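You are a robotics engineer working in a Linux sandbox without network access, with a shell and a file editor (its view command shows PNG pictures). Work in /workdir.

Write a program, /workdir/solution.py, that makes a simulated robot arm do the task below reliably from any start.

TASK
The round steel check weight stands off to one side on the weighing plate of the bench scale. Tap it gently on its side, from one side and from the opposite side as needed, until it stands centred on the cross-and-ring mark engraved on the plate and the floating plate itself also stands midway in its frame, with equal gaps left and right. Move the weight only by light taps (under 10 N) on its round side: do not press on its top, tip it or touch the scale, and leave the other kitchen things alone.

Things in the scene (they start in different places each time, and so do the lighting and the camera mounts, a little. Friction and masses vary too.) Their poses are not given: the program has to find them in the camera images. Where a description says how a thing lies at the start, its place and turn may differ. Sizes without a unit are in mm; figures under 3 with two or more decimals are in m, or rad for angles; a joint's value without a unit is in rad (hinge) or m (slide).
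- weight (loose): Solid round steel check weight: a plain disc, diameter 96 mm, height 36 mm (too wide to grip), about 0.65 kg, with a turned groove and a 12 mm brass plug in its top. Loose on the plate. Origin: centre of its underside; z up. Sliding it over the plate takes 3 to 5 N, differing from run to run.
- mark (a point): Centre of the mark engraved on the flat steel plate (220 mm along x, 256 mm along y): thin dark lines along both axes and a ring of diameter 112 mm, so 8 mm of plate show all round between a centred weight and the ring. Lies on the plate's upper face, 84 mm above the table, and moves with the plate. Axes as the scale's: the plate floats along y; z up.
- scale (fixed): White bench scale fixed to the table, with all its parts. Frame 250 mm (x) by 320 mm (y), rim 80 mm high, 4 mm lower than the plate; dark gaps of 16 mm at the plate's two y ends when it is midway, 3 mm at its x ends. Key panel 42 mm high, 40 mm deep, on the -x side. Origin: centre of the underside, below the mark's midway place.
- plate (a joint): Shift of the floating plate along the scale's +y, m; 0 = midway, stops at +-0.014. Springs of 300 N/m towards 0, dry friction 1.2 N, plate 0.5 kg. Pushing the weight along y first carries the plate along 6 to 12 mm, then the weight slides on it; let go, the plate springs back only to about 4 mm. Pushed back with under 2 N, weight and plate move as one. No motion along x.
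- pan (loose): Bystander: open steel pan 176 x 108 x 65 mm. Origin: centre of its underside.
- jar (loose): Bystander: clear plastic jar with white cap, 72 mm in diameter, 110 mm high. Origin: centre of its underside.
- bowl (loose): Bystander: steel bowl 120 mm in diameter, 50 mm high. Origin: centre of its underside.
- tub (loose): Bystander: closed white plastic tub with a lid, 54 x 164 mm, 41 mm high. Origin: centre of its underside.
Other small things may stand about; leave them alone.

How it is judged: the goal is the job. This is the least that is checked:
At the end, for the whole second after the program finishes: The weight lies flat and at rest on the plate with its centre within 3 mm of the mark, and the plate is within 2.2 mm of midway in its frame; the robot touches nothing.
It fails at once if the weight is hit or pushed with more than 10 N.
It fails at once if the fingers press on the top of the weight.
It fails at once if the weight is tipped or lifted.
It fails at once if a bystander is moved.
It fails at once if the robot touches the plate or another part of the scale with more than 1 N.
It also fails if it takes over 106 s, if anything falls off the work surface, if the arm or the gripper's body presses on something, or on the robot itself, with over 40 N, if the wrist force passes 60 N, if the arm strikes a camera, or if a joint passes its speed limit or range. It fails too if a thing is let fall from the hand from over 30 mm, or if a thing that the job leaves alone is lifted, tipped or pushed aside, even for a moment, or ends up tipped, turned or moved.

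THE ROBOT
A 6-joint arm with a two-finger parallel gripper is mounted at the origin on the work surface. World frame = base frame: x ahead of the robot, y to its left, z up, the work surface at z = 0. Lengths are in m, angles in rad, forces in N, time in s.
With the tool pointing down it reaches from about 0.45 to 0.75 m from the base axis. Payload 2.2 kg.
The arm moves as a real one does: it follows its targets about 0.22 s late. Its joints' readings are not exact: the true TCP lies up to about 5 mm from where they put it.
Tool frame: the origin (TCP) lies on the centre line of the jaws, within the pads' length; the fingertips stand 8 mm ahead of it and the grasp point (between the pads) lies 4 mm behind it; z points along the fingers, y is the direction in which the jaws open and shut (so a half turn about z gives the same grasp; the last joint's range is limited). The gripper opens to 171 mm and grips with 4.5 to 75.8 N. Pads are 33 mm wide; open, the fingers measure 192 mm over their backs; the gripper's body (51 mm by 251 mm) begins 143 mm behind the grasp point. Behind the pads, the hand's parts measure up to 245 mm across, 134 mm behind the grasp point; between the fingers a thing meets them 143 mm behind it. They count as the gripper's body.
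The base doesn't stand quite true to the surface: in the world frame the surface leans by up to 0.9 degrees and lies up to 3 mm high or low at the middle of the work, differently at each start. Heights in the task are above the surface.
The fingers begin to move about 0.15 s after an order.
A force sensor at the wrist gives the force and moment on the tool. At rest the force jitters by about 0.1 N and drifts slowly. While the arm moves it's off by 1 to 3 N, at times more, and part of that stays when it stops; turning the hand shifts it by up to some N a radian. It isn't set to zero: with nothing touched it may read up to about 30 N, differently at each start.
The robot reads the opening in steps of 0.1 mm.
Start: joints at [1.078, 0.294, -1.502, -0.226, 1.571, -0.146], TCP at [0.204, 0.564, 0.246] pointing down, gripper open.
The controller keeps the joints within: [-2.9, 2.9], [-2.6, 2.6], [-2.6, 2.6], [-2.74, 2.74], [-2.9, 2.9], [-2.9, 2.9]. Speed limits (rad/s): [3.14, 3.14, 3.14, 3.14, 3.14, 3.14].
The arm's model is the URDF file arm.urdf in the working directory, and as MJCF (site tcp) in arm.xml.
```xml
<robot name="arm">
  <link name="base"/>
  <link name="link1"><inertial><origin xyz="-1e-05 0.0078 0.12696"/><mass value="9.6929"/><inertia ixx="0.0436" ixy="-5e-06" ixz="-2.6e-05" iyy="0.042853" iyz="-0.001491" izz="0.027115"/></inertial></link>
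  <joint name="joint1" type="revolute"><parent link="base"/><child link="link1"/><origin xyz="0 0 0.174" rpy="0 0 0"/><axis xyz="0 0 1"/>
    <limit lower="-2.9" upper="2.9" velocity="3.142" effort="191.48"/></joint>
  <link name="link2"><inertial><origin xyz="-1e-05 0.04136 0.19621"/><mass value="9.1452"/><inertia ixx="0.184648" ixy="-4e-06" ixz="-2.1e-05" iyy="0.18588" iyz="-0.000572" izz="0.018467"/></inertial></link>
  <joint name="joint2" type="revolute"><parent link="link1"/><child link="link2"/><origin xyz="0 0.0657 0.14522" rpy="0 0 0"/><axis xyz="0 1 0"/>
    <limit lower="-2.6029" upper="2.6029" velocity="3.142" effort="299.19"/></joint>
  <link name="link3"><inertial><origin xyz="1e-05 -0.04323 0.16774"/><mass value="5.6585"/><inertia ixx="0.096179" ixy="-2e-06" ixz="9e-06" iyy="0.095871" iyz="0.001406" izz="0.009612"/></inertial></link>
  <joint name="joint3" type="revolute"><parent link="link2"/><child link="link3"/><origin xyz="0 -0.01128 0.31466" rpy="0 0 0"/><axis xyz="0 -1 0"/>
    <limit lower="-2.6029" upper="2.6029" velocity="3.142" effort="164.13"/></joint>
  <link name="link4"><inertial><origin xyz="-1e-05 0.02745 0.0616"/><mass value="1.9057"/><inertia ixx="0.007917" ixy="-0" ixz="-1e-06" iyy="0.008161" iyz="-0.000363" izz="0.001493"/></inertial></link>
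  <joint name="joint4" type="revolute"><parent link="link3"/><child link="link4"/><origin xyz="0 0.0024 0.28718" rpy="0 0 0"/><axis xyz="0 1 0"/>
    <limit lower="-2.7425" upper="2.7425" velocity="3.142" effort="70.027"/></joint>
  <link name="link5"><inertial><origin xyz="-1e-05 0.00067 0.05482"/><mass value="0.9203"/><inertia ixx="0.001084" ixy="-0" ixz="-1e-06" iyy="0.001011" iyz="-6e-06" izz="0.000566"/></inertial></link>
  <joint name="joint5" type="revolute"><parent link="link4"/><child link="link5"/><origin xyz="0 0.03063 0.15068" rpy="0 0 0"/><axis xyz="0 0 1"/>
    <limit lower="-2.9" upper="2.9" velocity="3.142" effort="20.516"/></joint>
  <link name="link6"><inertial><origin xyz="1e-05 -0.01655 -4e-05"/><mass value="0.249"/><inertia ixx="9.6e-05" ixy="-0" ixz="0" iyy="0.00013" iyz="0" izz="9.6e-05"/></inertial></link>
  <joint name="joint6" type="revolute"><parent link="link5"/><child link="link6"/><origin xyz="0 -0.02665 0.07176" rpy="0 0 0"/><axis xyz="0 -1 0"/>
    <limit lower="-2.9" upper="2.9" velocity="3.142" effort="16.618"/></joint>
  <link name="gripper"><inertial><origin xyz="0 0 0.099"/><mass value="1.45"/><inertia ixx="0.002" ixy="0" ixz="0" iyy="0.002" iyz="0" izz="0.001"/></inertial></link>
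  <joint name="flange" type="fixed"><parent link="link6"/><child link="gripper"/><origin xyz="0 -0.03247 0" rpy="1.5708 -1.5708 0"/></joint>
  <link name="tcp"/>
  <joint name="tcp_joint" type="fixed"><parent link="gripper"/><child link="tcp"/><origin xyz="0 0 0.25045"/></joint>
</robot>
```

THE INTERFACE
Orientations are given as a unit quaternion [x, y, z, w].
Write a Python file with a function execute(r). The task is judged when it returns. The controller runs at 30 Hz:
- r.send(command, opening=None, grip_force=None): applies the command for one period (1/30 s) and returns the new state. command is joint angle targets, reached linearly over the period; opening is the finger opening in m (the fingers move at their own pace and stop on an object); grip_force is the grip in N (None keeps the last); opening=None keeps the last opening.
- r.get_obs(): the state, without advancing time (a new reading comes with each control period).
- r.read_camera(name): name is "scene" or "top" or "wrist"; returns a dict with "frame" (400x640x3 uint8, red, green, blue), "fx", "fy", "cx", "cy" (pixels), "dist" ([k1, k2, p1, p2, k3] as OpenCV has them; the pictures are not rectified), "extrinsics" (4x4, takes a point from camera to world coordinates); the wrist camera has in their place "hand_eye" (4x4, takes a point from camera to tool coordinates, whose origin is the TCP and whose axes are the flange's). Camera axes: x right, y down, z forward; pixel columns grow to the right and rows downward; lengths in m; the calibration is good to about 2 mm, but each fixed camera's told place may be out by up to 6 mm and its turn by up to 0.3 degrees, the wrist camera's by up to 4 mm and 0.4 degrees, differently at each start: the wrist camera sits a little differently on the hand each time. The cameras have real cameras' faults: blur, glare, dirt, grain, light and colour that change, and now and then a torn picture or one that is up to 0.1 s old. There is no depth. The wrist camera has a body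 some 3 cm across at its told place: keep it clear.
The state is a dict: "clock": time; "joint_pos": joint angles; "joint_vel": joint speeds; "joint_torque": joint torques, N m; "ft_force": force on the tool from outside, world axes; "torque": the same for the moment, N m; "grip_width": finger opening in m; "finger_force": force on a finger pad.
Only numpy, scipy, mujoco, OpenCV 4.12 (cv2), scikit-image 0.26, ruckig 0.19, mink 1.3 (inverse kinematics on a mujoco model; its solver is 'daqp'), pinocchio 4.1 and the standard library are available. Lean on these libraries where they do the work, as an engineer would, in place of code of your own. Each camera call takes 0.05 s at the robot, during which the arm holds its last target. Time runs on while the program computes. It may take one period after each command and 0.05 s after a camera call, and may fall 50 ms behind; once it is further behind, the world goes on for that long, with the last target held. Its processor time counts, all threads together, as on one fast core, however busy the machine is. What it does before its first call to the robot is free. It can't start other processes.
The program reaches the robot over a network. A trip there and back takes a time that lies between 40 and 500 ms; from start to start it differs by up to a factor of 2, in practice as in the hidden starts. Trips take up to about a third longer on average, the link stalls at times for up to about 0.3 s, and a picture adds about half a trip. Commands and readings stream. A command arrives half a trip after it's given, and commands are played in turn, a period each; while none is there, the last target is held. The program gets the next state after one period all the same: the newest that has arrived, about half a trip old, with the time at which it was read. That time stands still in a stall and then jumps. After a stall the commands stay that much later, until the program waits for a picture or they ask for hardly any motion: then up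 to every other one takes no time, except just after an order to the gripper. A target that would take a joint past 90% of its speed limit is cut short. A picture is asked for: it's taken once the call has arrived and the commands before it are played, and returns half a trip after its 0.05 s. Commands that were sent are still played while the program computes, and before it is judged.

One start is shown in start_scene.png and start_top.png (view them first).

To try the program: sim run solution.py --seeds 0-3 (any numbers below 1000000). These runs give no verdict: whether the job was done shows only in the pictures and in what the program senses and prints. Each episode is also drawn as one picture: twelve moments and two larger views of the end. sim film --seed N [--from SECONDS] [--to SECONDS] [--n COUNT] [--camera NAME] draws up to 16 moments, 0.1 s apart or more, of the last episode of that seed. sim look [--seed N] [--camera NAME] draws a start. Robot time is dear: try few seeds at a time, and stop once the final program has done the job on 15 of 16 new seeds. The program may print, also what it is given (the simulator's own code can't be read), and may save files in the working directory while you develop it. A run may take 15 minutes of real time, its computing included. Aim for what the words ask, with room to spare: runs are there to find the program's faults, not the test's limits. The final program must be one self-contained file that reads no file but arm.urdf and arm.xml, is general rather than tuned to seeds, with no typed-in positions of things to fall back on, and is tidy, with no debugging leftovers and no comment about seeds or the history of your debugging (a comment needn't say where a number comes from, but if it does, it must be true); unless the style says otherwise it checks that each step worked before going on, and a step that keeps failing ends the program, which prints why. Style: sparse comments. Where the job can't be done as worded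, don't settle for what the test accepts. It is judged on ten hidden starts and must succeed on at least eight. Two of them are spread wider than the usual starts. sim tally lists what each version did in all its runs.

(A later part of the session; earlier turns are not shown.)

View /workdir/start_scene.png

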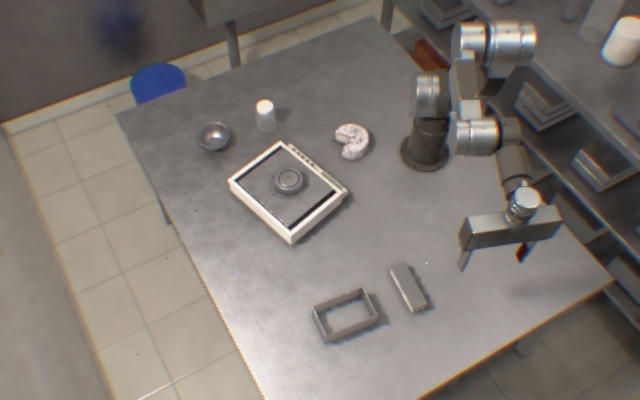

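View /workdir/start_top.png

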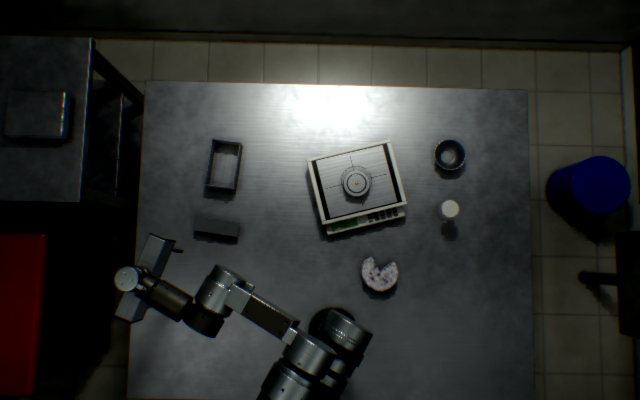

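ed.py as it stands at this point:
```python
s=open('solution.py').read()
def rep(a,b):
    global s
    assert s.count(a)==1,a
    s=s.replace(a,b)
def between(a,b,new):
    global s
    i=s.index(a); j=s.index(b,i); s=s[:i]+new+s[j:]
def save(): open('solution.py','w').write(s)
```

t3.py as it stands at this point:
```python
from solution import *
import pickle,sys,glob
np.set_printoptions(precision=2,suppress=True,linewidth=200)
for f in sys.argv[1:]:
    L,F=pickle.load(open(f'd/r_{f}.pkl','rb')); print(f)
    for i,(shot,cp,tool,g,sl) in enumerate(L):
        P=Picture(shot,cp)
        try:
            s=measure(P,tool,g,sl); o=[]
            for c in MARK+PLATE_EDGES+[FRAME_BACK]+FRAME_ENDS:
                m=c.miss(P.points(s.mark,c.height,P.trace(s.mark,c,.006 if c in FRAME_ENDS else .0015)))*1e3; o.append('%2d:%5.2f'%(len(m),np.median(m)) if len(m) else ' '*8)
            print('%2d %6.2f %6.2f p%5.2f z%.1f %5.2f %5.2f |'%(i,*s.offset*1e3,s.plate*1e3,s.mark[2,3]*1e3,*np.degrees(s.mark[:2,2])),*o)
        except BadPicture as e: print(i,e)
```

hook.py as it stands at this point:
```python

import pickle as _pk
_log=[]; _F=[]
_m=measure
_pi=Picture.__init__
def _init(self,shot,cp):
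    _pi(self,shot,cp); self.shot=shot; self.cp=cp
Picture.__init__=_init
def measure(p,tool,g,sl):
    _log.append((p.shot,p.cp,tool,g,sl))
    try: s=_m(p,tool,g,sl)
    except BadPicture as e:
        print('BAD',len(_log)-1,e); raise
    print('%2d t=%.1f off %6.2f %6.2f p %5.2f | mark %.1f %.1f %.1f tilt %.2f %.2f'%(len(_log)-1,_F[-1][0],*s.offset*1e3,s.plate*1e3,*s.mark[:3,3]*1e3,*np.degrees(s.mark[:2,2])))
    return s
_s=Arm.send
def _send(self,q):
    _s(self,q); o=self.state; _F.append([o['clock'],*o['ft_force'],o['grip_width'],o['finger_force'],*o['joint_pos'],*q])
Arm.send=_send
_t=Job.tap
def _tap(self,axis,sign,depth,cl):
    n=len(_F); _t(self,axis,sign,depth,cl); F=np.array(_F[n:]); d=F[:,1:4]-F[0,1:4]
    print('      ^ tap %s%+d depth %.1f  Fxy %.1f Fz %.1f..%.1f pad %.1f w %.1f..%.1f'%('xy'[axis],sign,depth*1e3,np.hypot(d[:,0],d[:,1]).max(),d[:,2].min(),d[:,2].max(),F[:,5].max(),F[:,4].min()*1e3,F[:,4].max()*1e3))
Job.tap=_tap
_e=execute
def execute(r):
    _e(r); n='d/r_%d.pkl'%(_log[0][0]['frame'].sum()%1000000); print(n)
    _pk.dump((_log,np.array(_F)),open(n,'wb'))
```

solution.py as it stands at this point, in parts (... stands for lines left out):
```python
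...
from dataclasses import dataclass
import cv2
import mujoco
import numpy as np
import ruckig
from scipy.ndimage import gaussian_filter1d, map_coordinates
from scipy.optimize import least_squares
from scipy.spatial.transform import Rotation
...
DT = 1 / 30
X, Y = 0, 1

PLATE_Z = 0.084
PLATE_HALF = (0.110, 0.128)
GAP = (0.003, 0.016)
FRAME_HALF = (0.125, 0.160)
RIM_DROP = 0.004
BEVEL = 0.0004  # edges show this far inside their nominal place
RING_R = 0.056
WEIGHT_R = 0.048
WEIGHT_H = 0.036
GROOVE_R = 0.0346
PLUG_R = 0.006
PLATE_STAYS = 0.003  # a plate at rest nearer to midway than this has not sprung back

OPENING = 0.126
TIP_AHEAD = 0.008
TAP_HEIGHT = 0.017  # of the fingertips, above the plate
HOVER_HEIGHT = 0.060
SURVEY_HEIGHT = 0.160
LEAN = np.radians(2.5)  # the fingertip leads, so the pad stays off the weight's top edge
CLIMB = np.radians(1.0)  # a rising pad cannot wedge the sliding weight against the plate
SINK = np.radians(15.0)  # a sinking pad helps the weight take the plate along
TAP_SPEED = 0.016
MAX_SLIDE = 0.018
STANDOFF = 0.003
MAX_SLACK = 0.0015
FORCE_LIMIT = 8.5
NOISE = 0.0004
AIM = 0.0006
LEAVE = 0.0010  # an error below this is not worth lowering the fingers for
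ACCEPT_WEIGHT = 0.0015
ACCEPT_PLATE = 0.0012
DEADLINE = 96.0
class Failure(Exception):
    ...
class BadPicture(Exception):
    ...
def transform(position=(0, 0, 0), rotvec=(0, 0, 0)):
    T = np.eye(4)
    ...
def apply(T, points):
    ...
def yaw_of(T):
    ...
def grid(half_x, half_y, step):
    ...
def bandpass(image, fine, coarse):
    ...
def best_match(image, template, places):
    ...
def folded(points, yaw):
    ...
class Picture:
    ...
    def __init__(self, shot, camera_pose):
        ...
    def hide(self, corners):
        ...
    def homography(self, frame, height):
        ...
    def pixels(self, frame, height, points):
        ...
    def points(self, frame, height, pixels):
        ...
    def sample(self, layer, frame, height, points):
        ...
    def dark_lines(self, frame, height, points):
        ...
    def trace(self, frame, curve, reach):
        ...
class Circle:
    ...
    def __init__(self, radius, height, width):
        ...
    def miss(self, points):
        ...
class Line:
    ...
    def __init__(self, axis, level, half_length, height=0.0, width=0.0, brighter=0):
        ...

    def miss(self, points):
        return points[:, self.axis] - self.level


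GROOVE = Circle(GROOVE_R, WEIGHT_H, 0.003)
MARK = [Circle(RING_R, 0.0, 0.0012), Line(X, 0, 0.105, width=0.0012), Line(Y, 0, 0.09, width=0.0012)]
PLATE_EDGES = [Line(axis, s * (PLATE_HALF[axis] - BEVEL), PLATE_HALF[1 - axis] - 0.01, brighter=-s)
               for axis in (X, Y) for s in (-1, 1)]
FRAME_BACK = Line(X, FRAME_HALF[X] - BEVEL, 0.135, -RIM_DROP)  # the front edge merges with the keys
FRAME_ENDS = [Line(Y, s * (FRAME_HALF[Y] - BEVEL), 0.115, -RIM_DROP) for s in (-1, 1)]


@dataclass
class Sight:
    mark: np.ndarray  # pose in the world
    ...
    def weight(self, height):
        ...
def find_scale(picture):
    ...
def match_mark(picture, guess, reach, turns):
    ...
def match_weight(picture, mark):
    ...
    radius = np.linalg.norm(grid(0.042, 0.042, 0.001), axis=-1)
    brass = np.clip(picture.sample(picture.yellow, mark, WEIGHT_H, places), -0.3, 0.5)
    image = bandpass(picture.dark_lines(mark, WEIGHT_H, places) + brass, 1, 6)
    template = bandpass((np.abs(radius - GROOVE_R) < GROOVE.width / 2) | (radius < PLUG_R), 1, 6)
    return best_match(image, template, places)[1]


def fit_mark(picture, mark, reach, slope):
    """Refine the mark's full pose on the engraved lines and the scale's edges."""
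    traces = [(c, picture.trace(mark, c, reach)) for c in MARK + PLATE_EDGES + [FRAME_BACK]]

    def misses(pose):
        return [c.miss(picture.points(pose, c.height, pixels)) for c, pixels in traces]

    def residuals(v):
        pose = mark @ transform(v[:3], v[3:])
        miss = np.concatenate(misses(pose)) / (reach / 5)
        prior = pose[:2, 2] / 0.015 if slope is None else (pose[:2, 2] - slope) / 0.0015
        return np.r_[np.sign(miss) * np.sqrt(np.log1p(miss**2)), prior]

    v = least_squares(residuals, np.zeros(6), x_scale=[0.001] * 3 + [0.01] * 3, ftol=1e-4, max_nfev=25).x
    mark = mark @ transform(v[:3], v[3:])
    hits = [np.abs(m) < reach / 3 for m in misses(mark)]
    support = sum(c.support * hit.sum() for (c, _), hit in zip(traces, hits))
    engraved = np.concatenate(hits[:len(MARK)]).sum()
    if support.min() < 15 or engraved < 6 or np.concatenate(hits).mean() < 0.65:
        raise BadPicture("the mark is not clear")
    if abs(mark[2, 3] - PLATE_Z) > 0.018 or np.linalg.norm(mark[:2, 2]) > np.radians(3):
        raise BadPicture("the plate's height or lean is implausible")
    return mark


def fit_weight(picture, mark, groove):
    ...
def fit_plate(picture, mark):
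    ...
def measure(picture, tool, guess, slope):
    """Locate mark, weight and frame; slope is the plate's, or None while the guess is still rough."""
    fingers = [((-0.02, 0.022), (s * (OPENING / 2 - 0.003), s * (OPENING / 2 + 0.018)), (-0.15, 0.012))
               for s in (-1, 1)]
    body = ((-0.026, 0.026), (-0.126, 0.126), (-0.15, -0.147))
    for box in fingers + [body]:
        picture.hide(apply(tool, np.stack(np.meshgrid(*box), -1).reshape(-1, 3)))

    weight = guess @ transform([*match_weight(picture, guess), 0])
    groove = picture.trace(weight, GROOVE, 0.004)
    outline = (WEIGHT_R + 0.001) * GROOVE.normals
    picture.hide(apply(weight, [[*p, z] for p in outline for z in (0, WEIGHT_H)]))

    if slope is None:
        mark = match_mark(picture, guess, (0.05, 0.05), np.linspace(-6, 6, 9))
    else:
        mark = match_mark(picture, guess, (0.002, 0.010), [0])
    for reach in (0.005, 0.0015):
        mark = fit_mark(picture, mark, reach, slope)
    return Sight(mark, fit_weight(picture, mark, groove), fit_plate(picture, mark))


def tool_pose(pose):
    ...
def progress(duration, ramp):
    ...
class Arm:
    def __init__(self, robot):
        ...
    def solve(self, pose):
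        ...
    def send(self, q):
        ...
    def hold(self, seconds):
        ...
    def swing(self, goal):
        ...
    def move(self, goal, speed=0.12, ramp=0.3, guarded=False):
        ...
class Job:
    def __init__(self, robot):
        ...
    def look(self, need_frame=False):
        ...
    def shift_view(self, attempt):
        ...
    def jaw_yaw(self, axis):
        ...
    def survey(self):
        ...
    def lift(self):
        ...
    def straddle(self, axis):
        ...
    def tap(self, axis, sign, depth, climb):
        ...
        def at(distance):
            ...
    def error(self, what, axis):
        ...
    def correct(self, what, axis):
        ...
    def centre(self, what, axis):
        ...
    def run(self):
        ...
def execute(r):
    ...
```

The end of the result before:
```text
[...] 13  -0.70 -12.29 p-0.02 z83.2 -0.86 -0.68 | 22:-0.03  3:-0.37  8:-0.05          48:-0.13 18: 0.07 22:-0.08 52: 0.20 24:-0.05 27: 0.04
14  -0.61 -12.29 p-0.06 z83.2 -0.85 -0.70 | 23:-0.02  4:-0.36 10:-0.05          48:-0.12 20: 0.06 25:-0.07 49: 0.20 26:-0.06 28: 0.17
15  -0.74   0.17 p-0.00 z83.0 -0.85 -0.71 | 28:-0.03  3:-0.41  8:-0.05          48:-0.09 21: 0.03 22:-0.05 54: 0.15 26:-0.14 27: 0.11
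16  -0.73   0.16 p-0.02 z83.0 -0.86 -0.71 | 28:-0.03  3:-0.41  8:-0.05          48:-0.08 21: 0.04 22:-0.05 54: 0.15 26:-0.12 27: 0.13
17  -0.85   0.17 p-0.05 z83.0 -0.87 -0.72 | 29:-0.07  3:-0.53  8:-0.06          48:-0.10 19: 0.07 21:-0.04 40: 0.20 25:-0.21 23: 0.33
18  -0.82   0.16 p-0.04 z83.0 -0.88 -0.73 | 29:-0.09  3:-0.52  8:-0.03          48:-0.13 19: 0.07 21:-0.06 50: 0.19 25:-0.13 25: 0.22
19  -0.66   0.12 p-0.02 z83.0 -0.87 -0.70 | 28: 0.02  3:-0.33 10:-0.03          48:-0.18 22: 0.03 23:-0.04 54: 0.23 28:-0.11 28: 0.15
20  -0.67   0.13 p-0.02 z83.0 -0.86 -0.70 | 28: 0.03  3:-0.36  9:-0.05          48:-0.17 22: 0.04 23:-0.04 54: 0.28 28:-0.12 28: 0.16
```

```bash
cd /workdir; python3 - <<'E'
from ed import *
rep("BEVEL = 0.0004  # edges show this far inside their nominal place\n","BEVEL = 0.0005  # edges show this far inside their nominal place\nPLATE_BEVEL = (0.0011, BEVEL)  # more so beside the narrow gaps, through blur\n")
rep("PLATE_HALF[axis] - BEVEL), PLATE_HALF[1 - axis] - 0.01,","PLATE_HALF[axis] - PLATE_BEVEL[axis]), 0.105,")
between("FRAME_BACK =","FRAME_ENDS","FRAME_FRONT, FRAME_BACK = [Line(X, s * (FRAME_HALF[X] - BEVEL), 0.135, -RIM_DROP) for s in (-1, 1)]\n")
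between("def fit_mark","    if abs(mark[2, 3]",'''def misses(picture, mark, traces):
    return [curve.miss(picture.points(mark, curve.height, pixels)) for curve, pixels in traces]


def fit_pose(picture, mark, traces, scatter, slope):
    def residuals(v):
        pose = mark @ transform(v[:3], v[3:])
        miss = np.concatenate(misses(picture, pose, traces)) / scatter
        prior = pose[:2, 2] / 0.015 if slope is None else (pose[:2, 2] - slope) / 0.0015
        return np.r_[np.sign(miss) * np.sqrt(np.log1p(miss**2)), prior]  # Cauchy loss, except on the prior

    v = least_squares(residuals, np.zeros(6), x_scale=[0.001] * 3 + [0.01] * 3, ftol=1e-4, max_nfev=25).x
    return mark @ transform(v[:3], v[3:])


def fit_mark(picture, mark, slope):
    """Refine the mark's full pose on the engraved lines and the scale's edges."""
    sure = MARK + PLATE_EDGES + [FRAME_BACK]
    # The front edge has the keys beside it, so only the narrow search may use it.
    for curves, reach in ((sure, 0.005), (sure, 0.0025), (sure + [FRAME_FRONT], 0.0012)):
        traces = [(curve, picture.trace(mark, curve, reach)) for curve in curves]
        mark = fit_pose(picture, mark, traces, reach / 3, slope)

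    hits = [np.abs(miss) < 0.0006 for miss in misses(picture, mark, traces)]
    support = sum(curve.support * hit.sum() for curve, hit in zip(curves, hits))
    engraved = np.concatenate(hits[:len(MARK)]).sum()
    if support.min() < 15 or engraved < 8 or np.concatenate(hits).mean() < 0.75:
        raise BadPicture("the mark is not clear")
''')
rep('''    for reach in (0.005, 0.0015):
        mark = fit_mark(picture, mark, reach, slope)''',"    mark = fit_mark(picture, mark, slope)")
save()
E
sed -i 's/\[FRAME_BACK\]/[FRAME_FRONT,FRAME_BACK]/' t3.py
python3 t3.py 364904 858353 904965 199579 | awk 'NF==1 || $1<8 || $1==12|| $1==14 || /not/'
cat > mock.py <<'E'
"""1-D plant with the task's stated friction, to test the tap logic."""
from solution import *
class M(Job):
    def __init__(s,g,F):
        s.g=g;s.F=F;s.o=np.array([g.uniform(-40,40),g.uniform(-65,65)])*1e-3;s.p=g.uniform(-.004,.004)
        s.b={(a,k):g.uniform(-.0003,.0012) for a in (0,1) for k in (-1,1)}
        s.slack={k:0. for k in s.b};s.carry={};s.straddling=None;s.n=0
        s.arm=type('A',(),{'state':{'clock':6.5}})()
    def t(s,d): s.arm.state['clock']+=d
    def look(s,need_frame=False): s.t(1.2); s.sight=Sight(np.eye(4),s.o+s.g.normal(0,8e-5,2),s.p+s.g.normal(0,8e-5))
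    def survey(s): s.look()
    def lift(s): s.straddling=None; s.t(1)
    def straddle(s,a):
        if s.straddling!=a: s.straddling=a; s.t(4.5); s.look()
    def tap(s,a,k,d,cl):
        s.n+=1;s.t(1.4+d/.016+min(d,.009)/.025*a); d=max(0,d-s.b[a,k]+s.g.normal(0,2e-4))
        if a==1:
            c=(s.F*(1+s.g.normal(0,.06))*(1.2 if cl<0 else 1)-1.2)/300; m=np.clip(min(c,.014)-k*s.p,0,d); s.p+=k*m; d-=m; s.p=np.clip(s.p,-.0039,.0039)
        s.o[a]+=k*d; s.look()
for lo,hi in ((.6,.9),(.9,1.6),(1.6,3),(3,5)):
    R=[]
    for i in range(500):
        g=np.random.default_rng(i); m=M(g,g.uniform(lo,hi))
        try: m.run(); ok=1
        except Failure as e: ok=0
        R.append((ok,np.linalg.norm(m.o)<.003 and abs(m.p)<.0022,m.n,m.arm.state['clock']))
    R=np.array(R); print(lo,hi,R.mean(0).round(3),R.max(0)[2:].round())
E
python3 mock.py
```

```text
364904
 0   3.17 -18.12 p-1.37 z82.7  1.08 -0.26 | 33: 0.07 20:-0.10 15: 0.02 42:-0.00 42: 0.43 22: 0.07 22:-0.12 49: 0.02 54:-0.08 26: 1.37 23: 1.39
 1   3.68 -18.25 p-1.67 z82.7  0.67 -0.12 | 32: 0.10 20: 0.06 14:-0.11 42:-0.12 25: 0.20 42: 0.10 42:-0.05 37: 0.04 31:-0.10 46: 1.68         
 2   3.51 -18.06 p-1.55 z82.7  0.85 -0.33 | 28: 0.14 15: 0.03  7:-0.13 19:-0.05 17: 0.17 42:-0.06          25: 0.07 26:-0.19 46: 1.51         
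 3   3.53 -17.95 p  nan z83.0  0.82 -0.36 | 18: 0.28  9:-0.01  3: 0.05 17:-0.05 17: 0.20 42:-0.06          25: 0.17 26:-0.20                  
 4   2.02 -17.97 p  nan z83.1  0.85 -0.36 | 16: 0.28  9:-0.03  4:-0.02 16:-0.10 19: 0.16 42:-0.06          23: 0.17 28:-0.18 15: 1.80         
 5   2.01 -17.92 p  nan z83.2  0.84 -0.36 | 16: 0.30  9:-0.03  4:-0.05 16:-0.08 19: 0.16 42:-0.03          23: 0.19 28:-0.18 10: 1.90         
 6   1.96 -17.80 p-1.63 z83.1  0.84 -0.32 | 10: 0.43  8:-0.04  4: 0.03 15:-0.13 18: 0.18 42:-0.02          22: 0.15 27:-0.16 46: 1.66         
 7   1.98 -17.91 p-1.53 z83.1  0.83 -0.32 | 10: 0.35  8:-0.04  4:-0.04 15:-0.13 18: 0.18 42:-0.03          22: 0.14 27:-0.14 46: 1.59         
12  -0.41 -17.87 p  nan z83.3  0.84 -0.34 | 19: 0.23  9:-0.06  4: 0.03 18:-0.10 16: 0.18 42:-0.09          26: 0.17 24:-0.23                  
14   0.96 -18.14 p-1.50 z82.6  0.87 -0.20 | 24: 0.04  9:-0.17 14:-0.07          42: 0.44 22: 0.05 26:-0.06          54:-0.10 24: 1.30 28: 1.66
858353
 0  31.35  53.87 p 0.44 z82.5 -0.40 -0.83 | 41: 0.29 23:-0.26 36:-0.07 42: 0.11 42: 0.39 22: 0.23 19: 0.00 49:-0.05 54:-0.04 23:-0.36  6:-0.99
 1  31.45  53.68 p 0.37 z82.4 -0.41 -0.96 | 41: 0.24 25: 0.03 27:-0.24 21:-0.07 42: 0.01 42: 0.06 42: 0.26 29: 0.14 38:-0.17          46:-0.39
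 2  31.41  53.18 p 0.37 z82.2 -0.37 -0.76 | 18: 0.46 12: 0.03 10:-0.57 16:-0.00 19: 0.11          42: 0.10 24: 0.07 23:-0.35          46:-0.40
 3  31.49  53.07 p 0.45 z81.8 -0.38 -0.86 |  3: 0.30  5: 0.06  9:-0.75 15:-0.04 12: 0.17          42: 0.05 24: 0.01 17:-0.29          46:-0.46
 4  16.75  53.53 p 0.14 z82.2 -0.39 -0.77 | 15: 0.12  2: 0.02 14:-0.43 11:-0.01  8: 0.06          42: 0.05 19: 0.10 16:-0.21          46:-0.10
 5   0.04  53.41 p 0.23 z82.3 -0.36 -0.78 | 14: 0.24  1:-0.09 15:-0.43  8: 0.01 10:-0.03          42: 0.08 16: 0.15 17:-0.18          46:-0.27
 6  -0.04  54.12 p 0.91 z82.9 -0.36 -1.02 | 28: 0.06 12:-0.28 26:-0.05          42: 0.38 27: 0.10 27:-0.02          54:-0.12 30:-0.81 22:-1.09
 7  -0.04  54.15 p  nan z82.5 -0.34 -0.99 | 26: 0.10  7:-0.34 21:-0.03          42: 0.35 24: 0.09 21:-0.05          52:-0.11          14:-1.21
12  -0.02  54.16 p 1.13 z82.8 -0.35 -0.99 | 27: 0.11 11:-0.20 22:-0.02          42: 0.36 24: 0.09 22:-0.04          51:-0.12          16:-1.18
14  -0.23  28.19 p 0.83 z82.3 -0.35 -0.94 | 22:-0.00  4:-0.29 11: 0.02          42: 0.37 24: 0.04 20:-0.02          54:-0.12 28:-0.86 24:-0.85
904965
 0   3.08 -41.64 p 2.46 z86.8  0.18 -1.64 | 38: 0.05 16:-0.20 23: 0.06 42: 0.10 42: 0.26 23: 0.05 21:-0.23 35:-0.15 54:-0.01 25:-2.53 17:-2.28
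 1   3.74 -41.91 p 1.94 z87.0  0.29 -1.21 | 39: 0.05 19: 0.08 25: 0.02 21:-0.01 28: 0.07 42: 0.05 42:-0.03 20:-0.24 36:-0.08          35:-1.95
 2   3.75 -41.86 p  nan z86.7  0.37 -1.26 | 39: 0.07 19: 0.06 24: 0.05 30:-0.04 27: 0.04 37:-0.02          27: 0.04 31:-0.25                  
 3   3.70 -42.06 p  nan z86.6  0.34 -1.30 | 39: 0.12 19: 0.05 24: 0.00 30:-0.04 27: 0.05                   23: 0.08 29:-0.16                  
 4   2.18 -42.04 p  nan z86.8  0.34 -1.30 | 39: 0.12 19: 0.05 24:-0.02 27:-0.05 29:-0.00                   21: 0.06 30:-0.10                  
 5   0.24 -42.08 p  nan z86.7  0.34 -1.30 | 38: 0.13 19: 0.06 25:-0.04 27:-0.04 29: 0.00                   21: 0.09 31:-0.10                  
 6  -0.40 -41.95 p 2.27 z86.4  0.23 -1.36 | 25: 0.01 11:-0.22 21: 0.03          42: 0.61 27: 0.05 31:-0.14          54:-0.04 22:-2.39 22:-2.01
 7  -0.45 -41.96 p 2.28 z86.5  0.22 -1.35 | 26:-0.03  9:-0.34 17: 0.06          42: 0.27 22: 0.05 31:-0.16          54:-0.04 21:-2.49 19:-2.01
12  -0.69  -0.45 p 0.68 z86.4  0.21 -1.38 | 23:-0.20  5:-0.59  9: 0.13          42: 0.23 20: 0.02 26:-0.08          54:-0.04 25:-0.89 14:-0.31
14  -0.61  -0.93 p 0.50 z86.6  0.23 -1.37 | 29:-0.06  8:-0.43 13: 0.03          42: 0.50 21:-0.00 24:-0.11          54:-0.07 26:-0.70 18:-0.20
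199579
 0 -21.97 -41.90 p-2.94 z83.6 -0.69 -0.69 | 39:-0.18 23:-0.54 22:-0.02 40: 0.26 42: 0.25 26: 0.09 24:-0.16 47:-0.18 54: 0.03 24: 3.14 28: 2.78
 1 -21.32 -41.94 p-3.18 z83.5 -0.85 -0.60 | 40: 0.08 21:-0.01 24:-0.04 24: 0.00 35: 0.07 41: 0.02 42:-0.02 30: 0.00 35:-0.00          43: 3.18
 2 -21.26 -41.99 p  nan z83.0 -0.71 -0.54 | 39: 0.19 20: 0.08 25:-0.12 27: 0.00 30:-0.01 39:-0.01          30: 0.01 32:-0.11                  
 3 -21.18 -42.13 p  nan z83.2 -0.76 -0.57 | 34: 0.17 19: 0.08 25:-0.13 25:-0.02 29:-0.03                   28: 0.03 29:-0.04                  
 4 -11.73 -41.92 p  nan z83.7 -0.79 -0.58 | 39: 0.19 19: 0.05 24:-0.09 28: 0.01 27:-0.03                   30: 0.05 28:-0.06                  
 5   0.05 -41.55 p  nan z83.8 -0.81 -0.55 | 38: 0.19 19: 0.04 25:-0.11 30: 0.03 26:-0.01                   33: 0.03 27:-0.05                  
 6  -0.77 -41.35 p-3.09 z83.9 -0.79 -0.66 | 26:-0.31 12:-0.69 21: 0.02          42: 0.17 27: 0.12 30:-0.08          53:-0.03 22: 3.18 35: 3.07
 7  -0.77 -41.45 p-3.02 z83.6 -0.76 -0.69 | 25:-0.27  9:-0.65 16:-0.00          42: 0.17 20: 0.12 30:-0.05          54:-0.01 21: 3.04 36: 3.01
12  -1.07 -12.31 p-0.01 z83.4 -0.80 -0.69 | 23:-0.37  3:-0.81  8: 0.01          42: 0.15 19: 0.08 24:-0.02          53:-0.05 24:-0.05 29: 0.06
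14  -0.93 -12.28 p-0.06 z83.5 -0.79 -0.70 | 24:-0.32  4:-0.71 10:-0.03          42: 0.23 21: 0.06 26:-0.05          49:-0.04 26:-0.05 28: 0.15
0.6 0.9 [ 0.812  1.     9.04  49.365] [21. 82.]
0.9 1.6 [ 1.     1.     5.578 40.173] [10. 56.]
1.6 3 [ 1.     1.     7.086 45.07 ] [17. 77.]
3 5 [ 0.992  0.992  9.15  53.328] [17. 85.]
```

```bash
cd /workdir; python3 - <<'E'
from ed import *
rep('''scatter, slope):
    def''','''scatter, slope):
    trust = np.concatenate([np.full(len(pixels), 2.0 if curve.width else 1.0) for curve, pixels in traces])

    def''')
rep("        return np.r_[np.sign(miss) * np.sqrt(np.log1p(miss**2)), prior]  # Cauchy loss, except on the prior","        return np.r_[trust * np.sign(miss) * np.sqrt(np.log1p(miss**2)), prior]  # Cauchy loss on the misses")
rep("slope) / 0.0015","slope) / 0.001")
save()
E
python3 t3.py 364904 858353 904965 199579 | awk 'NF==1 || $1==3|| $1==5|| $1==6|| $1==14 || /not/'
cat >> mock.py <<'E'
for i in range(500):
    g=np.random.default_rng(i); m=M(g,g.uniform(3,5)); H=[]; t=m.tap
    m.tap=lambda *a:(t(*a),H.append('%s%+d %.1f>%.1f,%.1f'%('xy'[a[0]],a[1],a[2]*1e3,m.o[a[0]]*1e3,m.p*1e3)))
    try: m.run()
    except Failure as e: print(e,H)
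E
python3 mock.py
python3 - <<'E'
h=open('hook.py').read()
h=h.replace("_e=execute","""_r=Job.run
def _run(self):
    _r(self); keep=self.sight; print('END t=%.1f'%self.arm.state['clock'])
    R=tool_pose(np.r_[0,0,0,self.yaws[1],0])[:3,:3]
    self.arm.move(np.r_[keep.weight(.09)-R@[.0717,-.0172,0],self.yaws[1],0]); self.look(True)
    print('CHECK',(self.sight.offset*1e3).round(2),round(self.sight.plate*1e3,2)); self.sight=keep
Job.run=_run
_e=execute""")
open('hook.py','w').write(h)
E
cat solution.py hook.py > dev.py; sim run dev.py --seeds 2-5
```

```text
364904
 3   3.55 -18.10 p  nan z83.2  0.83 -0.35 | 19: 0.11  9:-0.01  3:-0.10 17: 0.06 17: 0.13 42:-0.10          25: 0.30 26:-0.27                  
 5   2.07 -18.08 p  nan z83.4  0.82 -0.36 | 16: 0.13  9: 0.01  4:-0.17 16: 0.01 19: 0.07 42:-0.08          23: 0.29 28:-0.28 10: 1.92         
 6   2.04 -17.98 p-1.59 z83.4  0.82 -0.34 | 10: 0.20  8:-0.03  4:-0.09 15:-0.02 18: 0.09 42:-0.09          22: 0.27 27:-0.25 46: 1.63         
14   1.14 -18.13 p-1.49 z83.0  0.89 -0.19 | 24: 0.09  9:-0.04 14:-0.08          42: 0.47 22: 0.20 26:-0.21          54:-0.07 24: 1.49 28: 1.50
858353
 3  31.39  53.49 p 0.26 z82.3 -0.42 -0.82 |  2:-0.03  5: 0.05  9:-0.28 15: 0.05 12:-0.12          42: 0.28 24: 0.09 17:-0.63          46:-0.26
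 5   0.04  53.72 p 0.15 z82.7 -0.38 -0.77 | 14: 0.11  1:-0.06 15:-0.10  8: 0.16 10:-0.25          42: 0.18 16: 0.33 17:-0.44          46:-0.17
 6   0.06  54.11 p 0.82 z83.1 -0.37 -1.00 | 28: 0.08 12:-0.15 26:-0.01          42: 0.40 27: 0.29 27:-0.06          54:-0.11 29:-0.60 22:-1.14
14  -0.08  28.19 p 0.80 z82.6 -0.35 -0.95 | 22: 0.06  4:-0.13 11: 0.05          42: 0.41 23: 0.18 20:-0.12          54:-0.08 28:-0.70 24:-0.98
904965
 3   3.73 -42.01 p  nan z86.7  0.31 -1.35 | 39: 0.09 19: 0.02 24:-0.02 30: 0.00 27:-0.04                   23: 0.12 29:-0.27                  
 5   0.27 -42.02 p  nan z86.8  0.32 -1.35 | 38: 0.11 19: 0.01 25:-0.05 27:-0.01 29:-0.09                   21: 0.12 31:-0.22                  
 6  -0.21 -41.93 p 2.31 z86.8  0.27 -1.38 | 25: 0.05 11:-0.03 21:-0.04          42: 0.68 27: 0.17 30:-0.40          54: 0.00 22:-2.23 22:-2.25
14  -0.44  -0.94 p 0.50 z86.9  0.24 -1.38 | 29: 0.01  7:-0.24 13: 0.02          42: 0.56 21: 0.11 24:-0.26          54:-0.04 26:-0.57 18:-0.37
199579
 3 -21.18 -42.07 p  nan z83.4 -0.76 -0.61 | 34: 0.15 19: 0.01 25:-0.09 25:-0.01 29:-0.15                   28: 0.06 30:-0.17                  
 5   0.04 -41.49 p  nan z83.9 -0.81 -0.59 | 38: 0.15 19: 0.03 25:-0.09 30: 0.08 26:-0.11                   33: 0.10 27:-0.16                  
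 6  -0.12 -41.22 p-2.43 z84.9 -0.86 -0.66 | 26:-0.03 12:-0.10 21: 0.03          42: 0.36 28: 0.53 30:-0.54          52: 0.09 21: 3.68 37: 2.50
14  -0.45 -12.21 p-0.01 z84.0 -0.85 -0.71 | 23:-0.06  4:-0.19 10:-0.04          42: 0.36 21: 0.33 26:-0.38          49: 0.04 26: 0.27 28:-0.22
0.6 0.9 [ 0.812  1.     9.04  49.365] [21. 82.]
0.9 1.6 [ 1.     1.     5.578 40.173] [10. 56.]
1.6 3 [ 1.     1.     7.086 45.07 ] [17. 77.]
3 5 [ 0.992  0.992  9.15  53.328] [17. 85.]
taps do not centre the weight ['x-1 12.9>26.3,-3.7', 'x-1 13.6>13.7,-3.7', 'x-1 14.7>0.2,-3.7', 'y-1 14.2>49.4,-3.9', 'y-1 23.0>33.3,-3.9', 'y-1 23.3>17.3,-3.9', 'y-1 24.7>1.7,-3.9', 'y-1 10.7>-2.1,-3.9', 'y+1 11.5>-2.1,3.9', 'y+1 6.3>-2.1,3.9', 'y+1 9.0>-2.1,3.9', 'y+1 12.1>1.4,3.9', 'y-1 16.1>0.9,-3.9', 'y-1 9.5>-1.1,-3.9', 'y+1 17.4>-1.1,3.9', 'y+1 11.5>0.8,3.9', 'y-1 16.2>-0.8,-3.9']
taps do not centre the weight ['x-1 12.1>12.7,-3.7', 'x-1 13.4>0.2,-3.7', 'y+1 18.8>-57.8,3.9', 'y+1 22.7>-43.7,3.9', 'y+1 23.0>-27.7,3.9', 'y+1 21.1>-15.0,3.9', 'y+1 23.4>0.9,3.9', 'y-1 10.5>0.9,-3.9', 'y-1 4.3>0.9,-3.9', 'y-1 5.5>0.9,-3.9', 'y-1 6.9>0.9,-3.9', 'y-1 8.5>0.9,-3.9', 'y-1 10.1>-2.3,-3.9', 'y+1 17.5>-2.3,3.9', 'y+1 12.9>1.4,3.9', 'y-1 16.1>1.4,-3.9']
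taps do not centre the weight ['x+1 11.7>-12.0,2.5', 'x+1 12.2>0.0,2.5', 'y-1 18.1>59.0,-3.9', 'y-1 22.7>43.0,-3.9', 'y-1 21.0>31.2,-3.9', 'y-1 24.8>13.6,-3.9', 'y-1 20.8>-1.1,-3.9', 'y+1 10.1>-1.1,3.9', 'y+1 3.6>-1.1,3.9', 'y+1 5.6>-1.1,3.9', 'y+1 7.4>-1.1,3.9', 'y+1 9.4>-1.1,3.9', 'y+1 10.9>1.4,3.9', 'y-1 15.3>1.4,-3.9', 'y-1 9.6>-1.0,-3.9', 'y+1 17.3>-1.0,3.9']
taps do not centre the weight ['x-1 13.1>27.3,2.1', 'x-1 14.8>13.3,2.1', 'x-1 14.0>-0.2,2.1', 'y+1 15.6>-57.7,3.9', 'y+1 23.4>-41.5,3.9', 'y+1 21.0>-28.5,3.9', 'y+1 22.1>-13.6,3.9', 'y+1 20.7>1.0,3.9', 'y-1 10.0>1.0,-3.9', 'y-1 3.7>1.0,-3.9', 'y-1 5.8>1.0,-3.9', 'y-1 7.0>1.0,-3.9', 'y-1 8.5>0.9,-3.9', 'y-1 10.3>-0.8,-3.9', 'y+1 14.7>-0.8,3.9', 'y+1 8.5>-0.8,3.9', 'y+1 9.7>0.8,3.9']
seed 2: ran (51.03 s, 0.11 s of it while the program computed)
  peaks (forces smoothed over 0.04 s; joint_speed as a share of its limit): {'wrist_N': 1.97, 'joint_speed': 0.38}
  printed:
     0 t=3.0 off  31.74  53.87 p -0.12 | mark 568.4 52.2 83.0 tilt -0.69 -0.72
     1 t=5.9 off  31.38  53.94 p  0.33 | mark 572.9 47.4 82.6 tilt -0.42 -1.08
     2 t=8.1 off  31.44  53.63 p  0.15 | mark 572.6 52.0 82.5 tilt -0.48 -0.78
     3 t=10.2 off  31.46  53.58 p  0.17 | mark 572.3 51.6 82.3 tilt -0.51 -0.83
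     4 t=13.7 off  15.61  53.80 p  0.21 | mark 572.3 51.4 82.8 tilt -0.50 -0.77
          ^ tap x-1 depth 15.7  Fxy 1.6 Fz -1.2..1.1 pad 0.7 w 126.0..126.0
     5 t=16.8 off   0.20  53.84 p  0.09 | mark 572.2 51.3 82.7 tilt -0.47 -0.77
          ^ tap x-1 depth 15.5  Fxy 1.1 Fz -0.9..0.6 pad 0.8 w 126.0..126.0
     6 t=20.4 off   0.21  54.18 p  0.88 | mark 572.6 52.0 83.1 tilt -0.46 -1.01
     7 t=22.6 off   0.27  54.20 p   nan | mark 572.6 51.8 82.8 tilt -0.42 -1.00
     8 t=26.3 off   0.17  40.89 p  0.86 | mark 572.8 51.9 82.8 tilt -0.42 -0.97
          ^ tap y-1 depth 14.2  Fxy 1.8 Fz -1.5..0.8 pad 0.6 w 126.0..126.0
     9 t=30.1 off  -0.02  27.22 p  0.82 | mark 572.8 51.8 82.5 tilt -0.44 -0.94
          ^ tap y-1 depth 14.7  Fxy 2.2 Fz -0.8..0.6 pad 0.5 w 126.0..126.0
    10 t=33.7 off  -0.21  13.62 p  0.85 | mark 572.9 51.7 82.2 tilt -0.48 -0.92
          ^ tap y-1 depth 14.6  Fxy 1.8 Fz -0.9..0.3 pad 0.5 w 126.0..126.0
    11 t=37.5 off  -0.42  -0.40 p  0.87 | mark 573.1 51.8 82.0 tilt -0.49 -0.86
          ^ tap y-1 depth 14.7  Fxy 1.9 Fz -1.0..0.4 pad 0.5 w 126.0..126.0
    12 t=40.1 off  -0.45  -0.61 p  0.70 | mark 572.9 51.7 81.6 tilt -0.49 -0.86
          ^ tap y-1 depth 1.5  Fxy 0.8 Fz -1.1..0.1 pad 0.6 w 126.0..126.0
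    13 t=42.5 off  -0.45  -1.01 p  0.42 | mark 572.8 51.4 81.6 tilt -0.49 -0.85
          ^ tap y-1 depth 1.9  Fxy 1.6 Fz -0.2..1.0 pad 0.6 w 126.0..126.0
    14 t=45.4 off  -0.39   0.13 p  0.54 | mark 573.0 51.1 82.3 tilt -0.49 -0.86
          ^ tap y+1 depth 1.0  Fxy 1.1 Fz -0.7..0.9 pad 0.6 w 126.0..126.0
    15 t=47.3 off  -0.31   0.11 p  0.43 | mark 573.1 51.4 82.6 tilt -0.51 -0.89
    END t=47.3
    16 t=49.2 off   0.05   0.13 p  0.42 | mark 572.7 51.5 82.4 tilt -0.42 -0.89
    CHECK [0.05 0.13] 0.42
    done: weight 0.3 mm from the mark, plate 0.4 mm from midway
    d/r_858353.pkl
seed 3: ran (39.31 s, 0.11 s of it while the program computed)
  peaks (forces smoothed over 0.04 s; joint_speed as a share of its limit): {'wrist_N': 2.22, 'joint_speed': 0.38}
  printed:
     0 t=3.0 off -21.25 -41.78 p -2.16 | mark 551.4 58.2 84.3 tilt -1.20 -0.88
     1 t=6.0 off -21.28 -41.93 p -3.14 | mark 552.9 55.7 83.5 tilt -0.86 -0.60
     2 t=8.2 off -21.16 -41.94 p   nan | mark 553.3 57.4 83.2 tilt -0.84 -0.63
     3 t=10.4 off -21.08 -42.07 p   nan | mark 553.5 57.4 83.5 tilt -0.86 -0.68
     4 t=13.7 off -10.46 -41.78 p   nan | mark 553.4 57.2 83.8 tilt -0.88 -0.66
          ^ tap x+1 depth 10.5  Fxy 1.7 Fz -1.2..2.1 pad 0.9 w 126.0..126.0
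     5 t=16.4 off   0.01 -41.46 p   nan | mark 553.4 57.1 83.9 tilt -0.91 -0.66
          ^ tap x+1 depth 10.4  Fxy 2.5 Fz -0.4..1.9 pad 0.9 w 126.0..126.0
     6 t=20.0 off  -0.16 -41.20 p -2.39 | mark 553.7 57.0 84.8 tilt -1.00 -0.71
     7 t=22.2 off  -0.21 -41.24 p -2.37 | mark 553.5 56.7 84.5 tilt -0.98 -0.71
     8 t=26.0 off  -0.28 -27.95 p -0.05 | mark 553.6 58.7 84.6 tilt -0.97 -0.73
          ^ tap y+1 depth 16.1  Fxy 1.5 Fz -1.5..0.6 pad 0.6 w 126.0..126.0
     9 t=29.8 off  -0.52 -14.70 p -0.34 | mark 553.1 59.1 83.5 tilt -1.00 -0.77
          ^ tap y+1 depth 14.5  Fxy 2.2 Fz -1.1..1.0 pad 0.6 w 126.0..126.0
    10 t=33.6 off  -0.67   0.45 p  0.15 | mark 553.5 59.4 83.5 tilt -1.03 -0.77
          ^ tap y+1 depth 16.2  Fxy 1.9 Fz -1.9..0.3 pad 0.7 w 126.0..126.0
    11 t=35.5 off  -0.48   0.43 p  0.01 | mark 553.5 60.0 84.0 tilt -1.04 -0.75
    END t=35.5
    12 t=37.5 off  -0.15   0.47 p  0.04 | mark 553.2 60.4 83.7 tilt -0.93 -0.73
    CHECK [-0.15  0.47] 0.04
    done: weight 0.6 mm from the mark, plate 0.0 mm from midway
    d/r_199579.pkl
seed 4: ran (48.16 s, 0.16 s of it while the program computed)
  peaks (forces smoothed over 0.04 s; joint_speed as a share of its limit): {'wrist_N': 2.24, 'joint_speed': 0.38}
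  printed:
     0 t=3.0 off -15.27  49.60 p  1.12 | mark 690.1 28.4 82.2 tilt 0.88 -0.52
     1 t=5.8 off -15.23  49.57 p  1.25 | mark 690.6 27.0 82.8 tilt 0.92 -0.54
     2 t=8.0 off -15.20  49.41 p  1.09 | mark 691.1 27.9 82.5 tilt 0.93 -0.40
     3 t=10.1 off -15.19  49.27 p  1.19 | mark 691.3 27.6 82.6 tilt 0.96 -0.41
     4 t=13.5 off  -0.72  48.90 p  1.04 | mark 691.5 27.7 83.2 tilt 0.90 -0.42
          ^ tap x+1 depth 15.2  Fxy 1.4 Fz -0.8..1.3 pad 0.7 w 126.0..126.0
    BAD 5 the mark is not clear
     6 t=15.7 off   0.17  48.89 p  1.14 | mark 691.5 27.5 83.2 tilt 0.90 -0.43
          ^ tap x+1 depth 1.4  Fxy 1.6 Fz -0.4..1.1 pad 0.7 w 126.0..126.0
     7 t=19.6 off   0.25  49.06 p  1.14 | mark 691.2 27.2 82.4 tilt 0.92 -0.55
     8 t=21.6 off   0.28  49.06 p  1.50 | mark 691.4 27.0 82.4 tilt 0.91 -0.55
     9 t=25.6 off   0.40  31.74 p  0.93 | mark 691.2 26.8 82.5 tilt 0.94 -0.56
          ^ tap y-1 depth 17.9  Fxy 1.6 Fz -1.9..0.3 pad 0.6 w 126.0..126.0
    10 t=29.3 off   0.40  16.27 p  0.87 | mark 691.1 26.7 82.5 tilt 0.94 -0.54
          ^ tap y-1 depth 15.8  Fxy 1.8 Fz -1.3..0.4 pad 0.6 w 126.0..126.0
    11 t=33.1 off   0.33  -0.20 p  0.85 | mark 691.2 26.8 82.3 tilt 0.92 -0.51
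          ^ tap y-1 depth 16.6  Fxy 1.7 Fz -0.7..0.8 pad 0.7 w 126.0..126.0
    12 t=35.6 off   0.34  -0.16 p  0.71 | mark 691.1 26.7 82.3 tilt 0.94 -0.49
          ^ tap y-1 depth 0.9  Fxy 1.4 Fz -1.1..0.5 pad 0.6 w 126.0..126.0
    13 t=37.7 off   0.42  -1.02 p  0.72 | mark 691.0 26.7 82.2 tilt 0.94 -0.49
          ^ tap y-1 depth 1.5  Fxy 1.3 Fz -1.4..0.5 pad 0.5 w 126.0..126.0
    14 t=40.6 off   0.41  -0.99 p  0.96 | mark 691.4 26.4 82.6 tilt 0.93 -0.51
          ^ tap y+1 depth 1.0  Fxy 1.1 Fz -0.7..1.7 pad 0.7 w 126.0..126.0
    15 t=42.8 off   0.43  -0.34 p  0.95 | mark 691.4 26.6 82.5 tilt 0.91 -0.50
          ^ tap y+1 depth 1.7  Fxy 1.7 Fz -0.5..1.2 pad 0.6 w 126.0..126.0
    16 t=44.6 off   0.45  -0.40 p  1.01 | mark 691.3 27.0 82.7 tilt 0.93 -0.51
    END t=44.6
    17 t=46.4 off   0.82  -0.39 p  0.94 | mark 690.7 27.7 81.9 tilt 0.92 -0.52
    CHECK [ 0.82 -0.39] 0.94
    done: weight 0.6 mm from the mark, plate 1.0 mm from midway
    d/r_229557.pkl
seed 5: ran (35.96 s, 0.1 s of it while the program computed)
  peaks (forces smoothed over 0.04 s; joint_speed as a share of its limit): {'wrist_N': 2.49, 'joint_speed': 0.38}
  printed:
     0 t=3.0 off  31.38   7.67 p -3.39 | mark 574.9 39.4 81.1 tilt -0.22 -1.07
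     1 t=6.1 off  31.31   7.41 p -3.38 | mark 575.1 42.0 80.7 tilt 0.12 -1.21
     2 t=8.4 off  31.42   7.36 p   nan | mark 573.3 40.2 80.2 tilt 0.02 -1.09
     3 t=10.6 off  31.51   7.27 p   nan | mark 573.3 40.0 80.5 tilt -0.00 -1.07
     4 t=14.2 off  15.93   7.38 p   nan | mark 573.4 39.7 80.7 tilt 0.03 -1.07
          ^ tap x-1 depth 15.8  Fxy 1.3 Fz -1.7..0.6 pad 0.9 w 126.0..126.0
     5 t=17.5 off   0.15   7.34 p   nan | mark 573.5 39.7 80.4 tilt 0.07 -1.15
          ^ tap x-1 depth 16.1  Fxy 1.9 Fz -1.3..0.8 pad 0.5 w 126.0..126.0
     6 t=21.1 off  -0.23   7.84 p -3.18 | mark 573.7 40.3 80.7 tilt -0.02 -1.13
     7 t=23.4 off  -0.35   7.89 p -3.18 | mark 573.5 40.1 80.2 tilt -0.04 -1.12
     8 t=26.9 off  -0.19   0.23 p -3.15 | mark 573.7 40.3 80.4 tilt -0.04 -1.09
          ^ tap y-1 depth 7.9  Fxy 2.1 Fz -1.2..0.1 pad 0.6 w 126.0..126.0
     9 t=30.0 off   0.01   0.63 p -0.50 | mark 574.0 42.6 80.6 tilt -0.03 -1.09
          ^ tap y+1 depth 3.2  Fxy 1.3 Fz -0.5..0.9 pad 0.5 w 126.0..126.0
    10 t=31.9 off   0.10   0.67 p -0.59 | mark 574.2 42.9 80.9 tilt -0.01 -1.10
    END t=31.9
    11 t=33.9 off   0.48   0.69 p -0.66 | mark 573.9 43.0 80.8 tilt -0.00 -1.13
    CHECK [0.48 0.69] -0.66
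    done: weight 0.7 mm from the mark, plate 0.6 mm from midway
    d/r_581221.pkl
seed 2 drawn, picture: /workdir/pics/film_13_2.png
seed 3 drawn, picture: /workdir/pics/film_13_3.png
seed 4 drawn, picture: /workdir/pics/film_13_4.png
seed 5 drawn, picture: /workdir/pics/film_13_5.png
4 run
```

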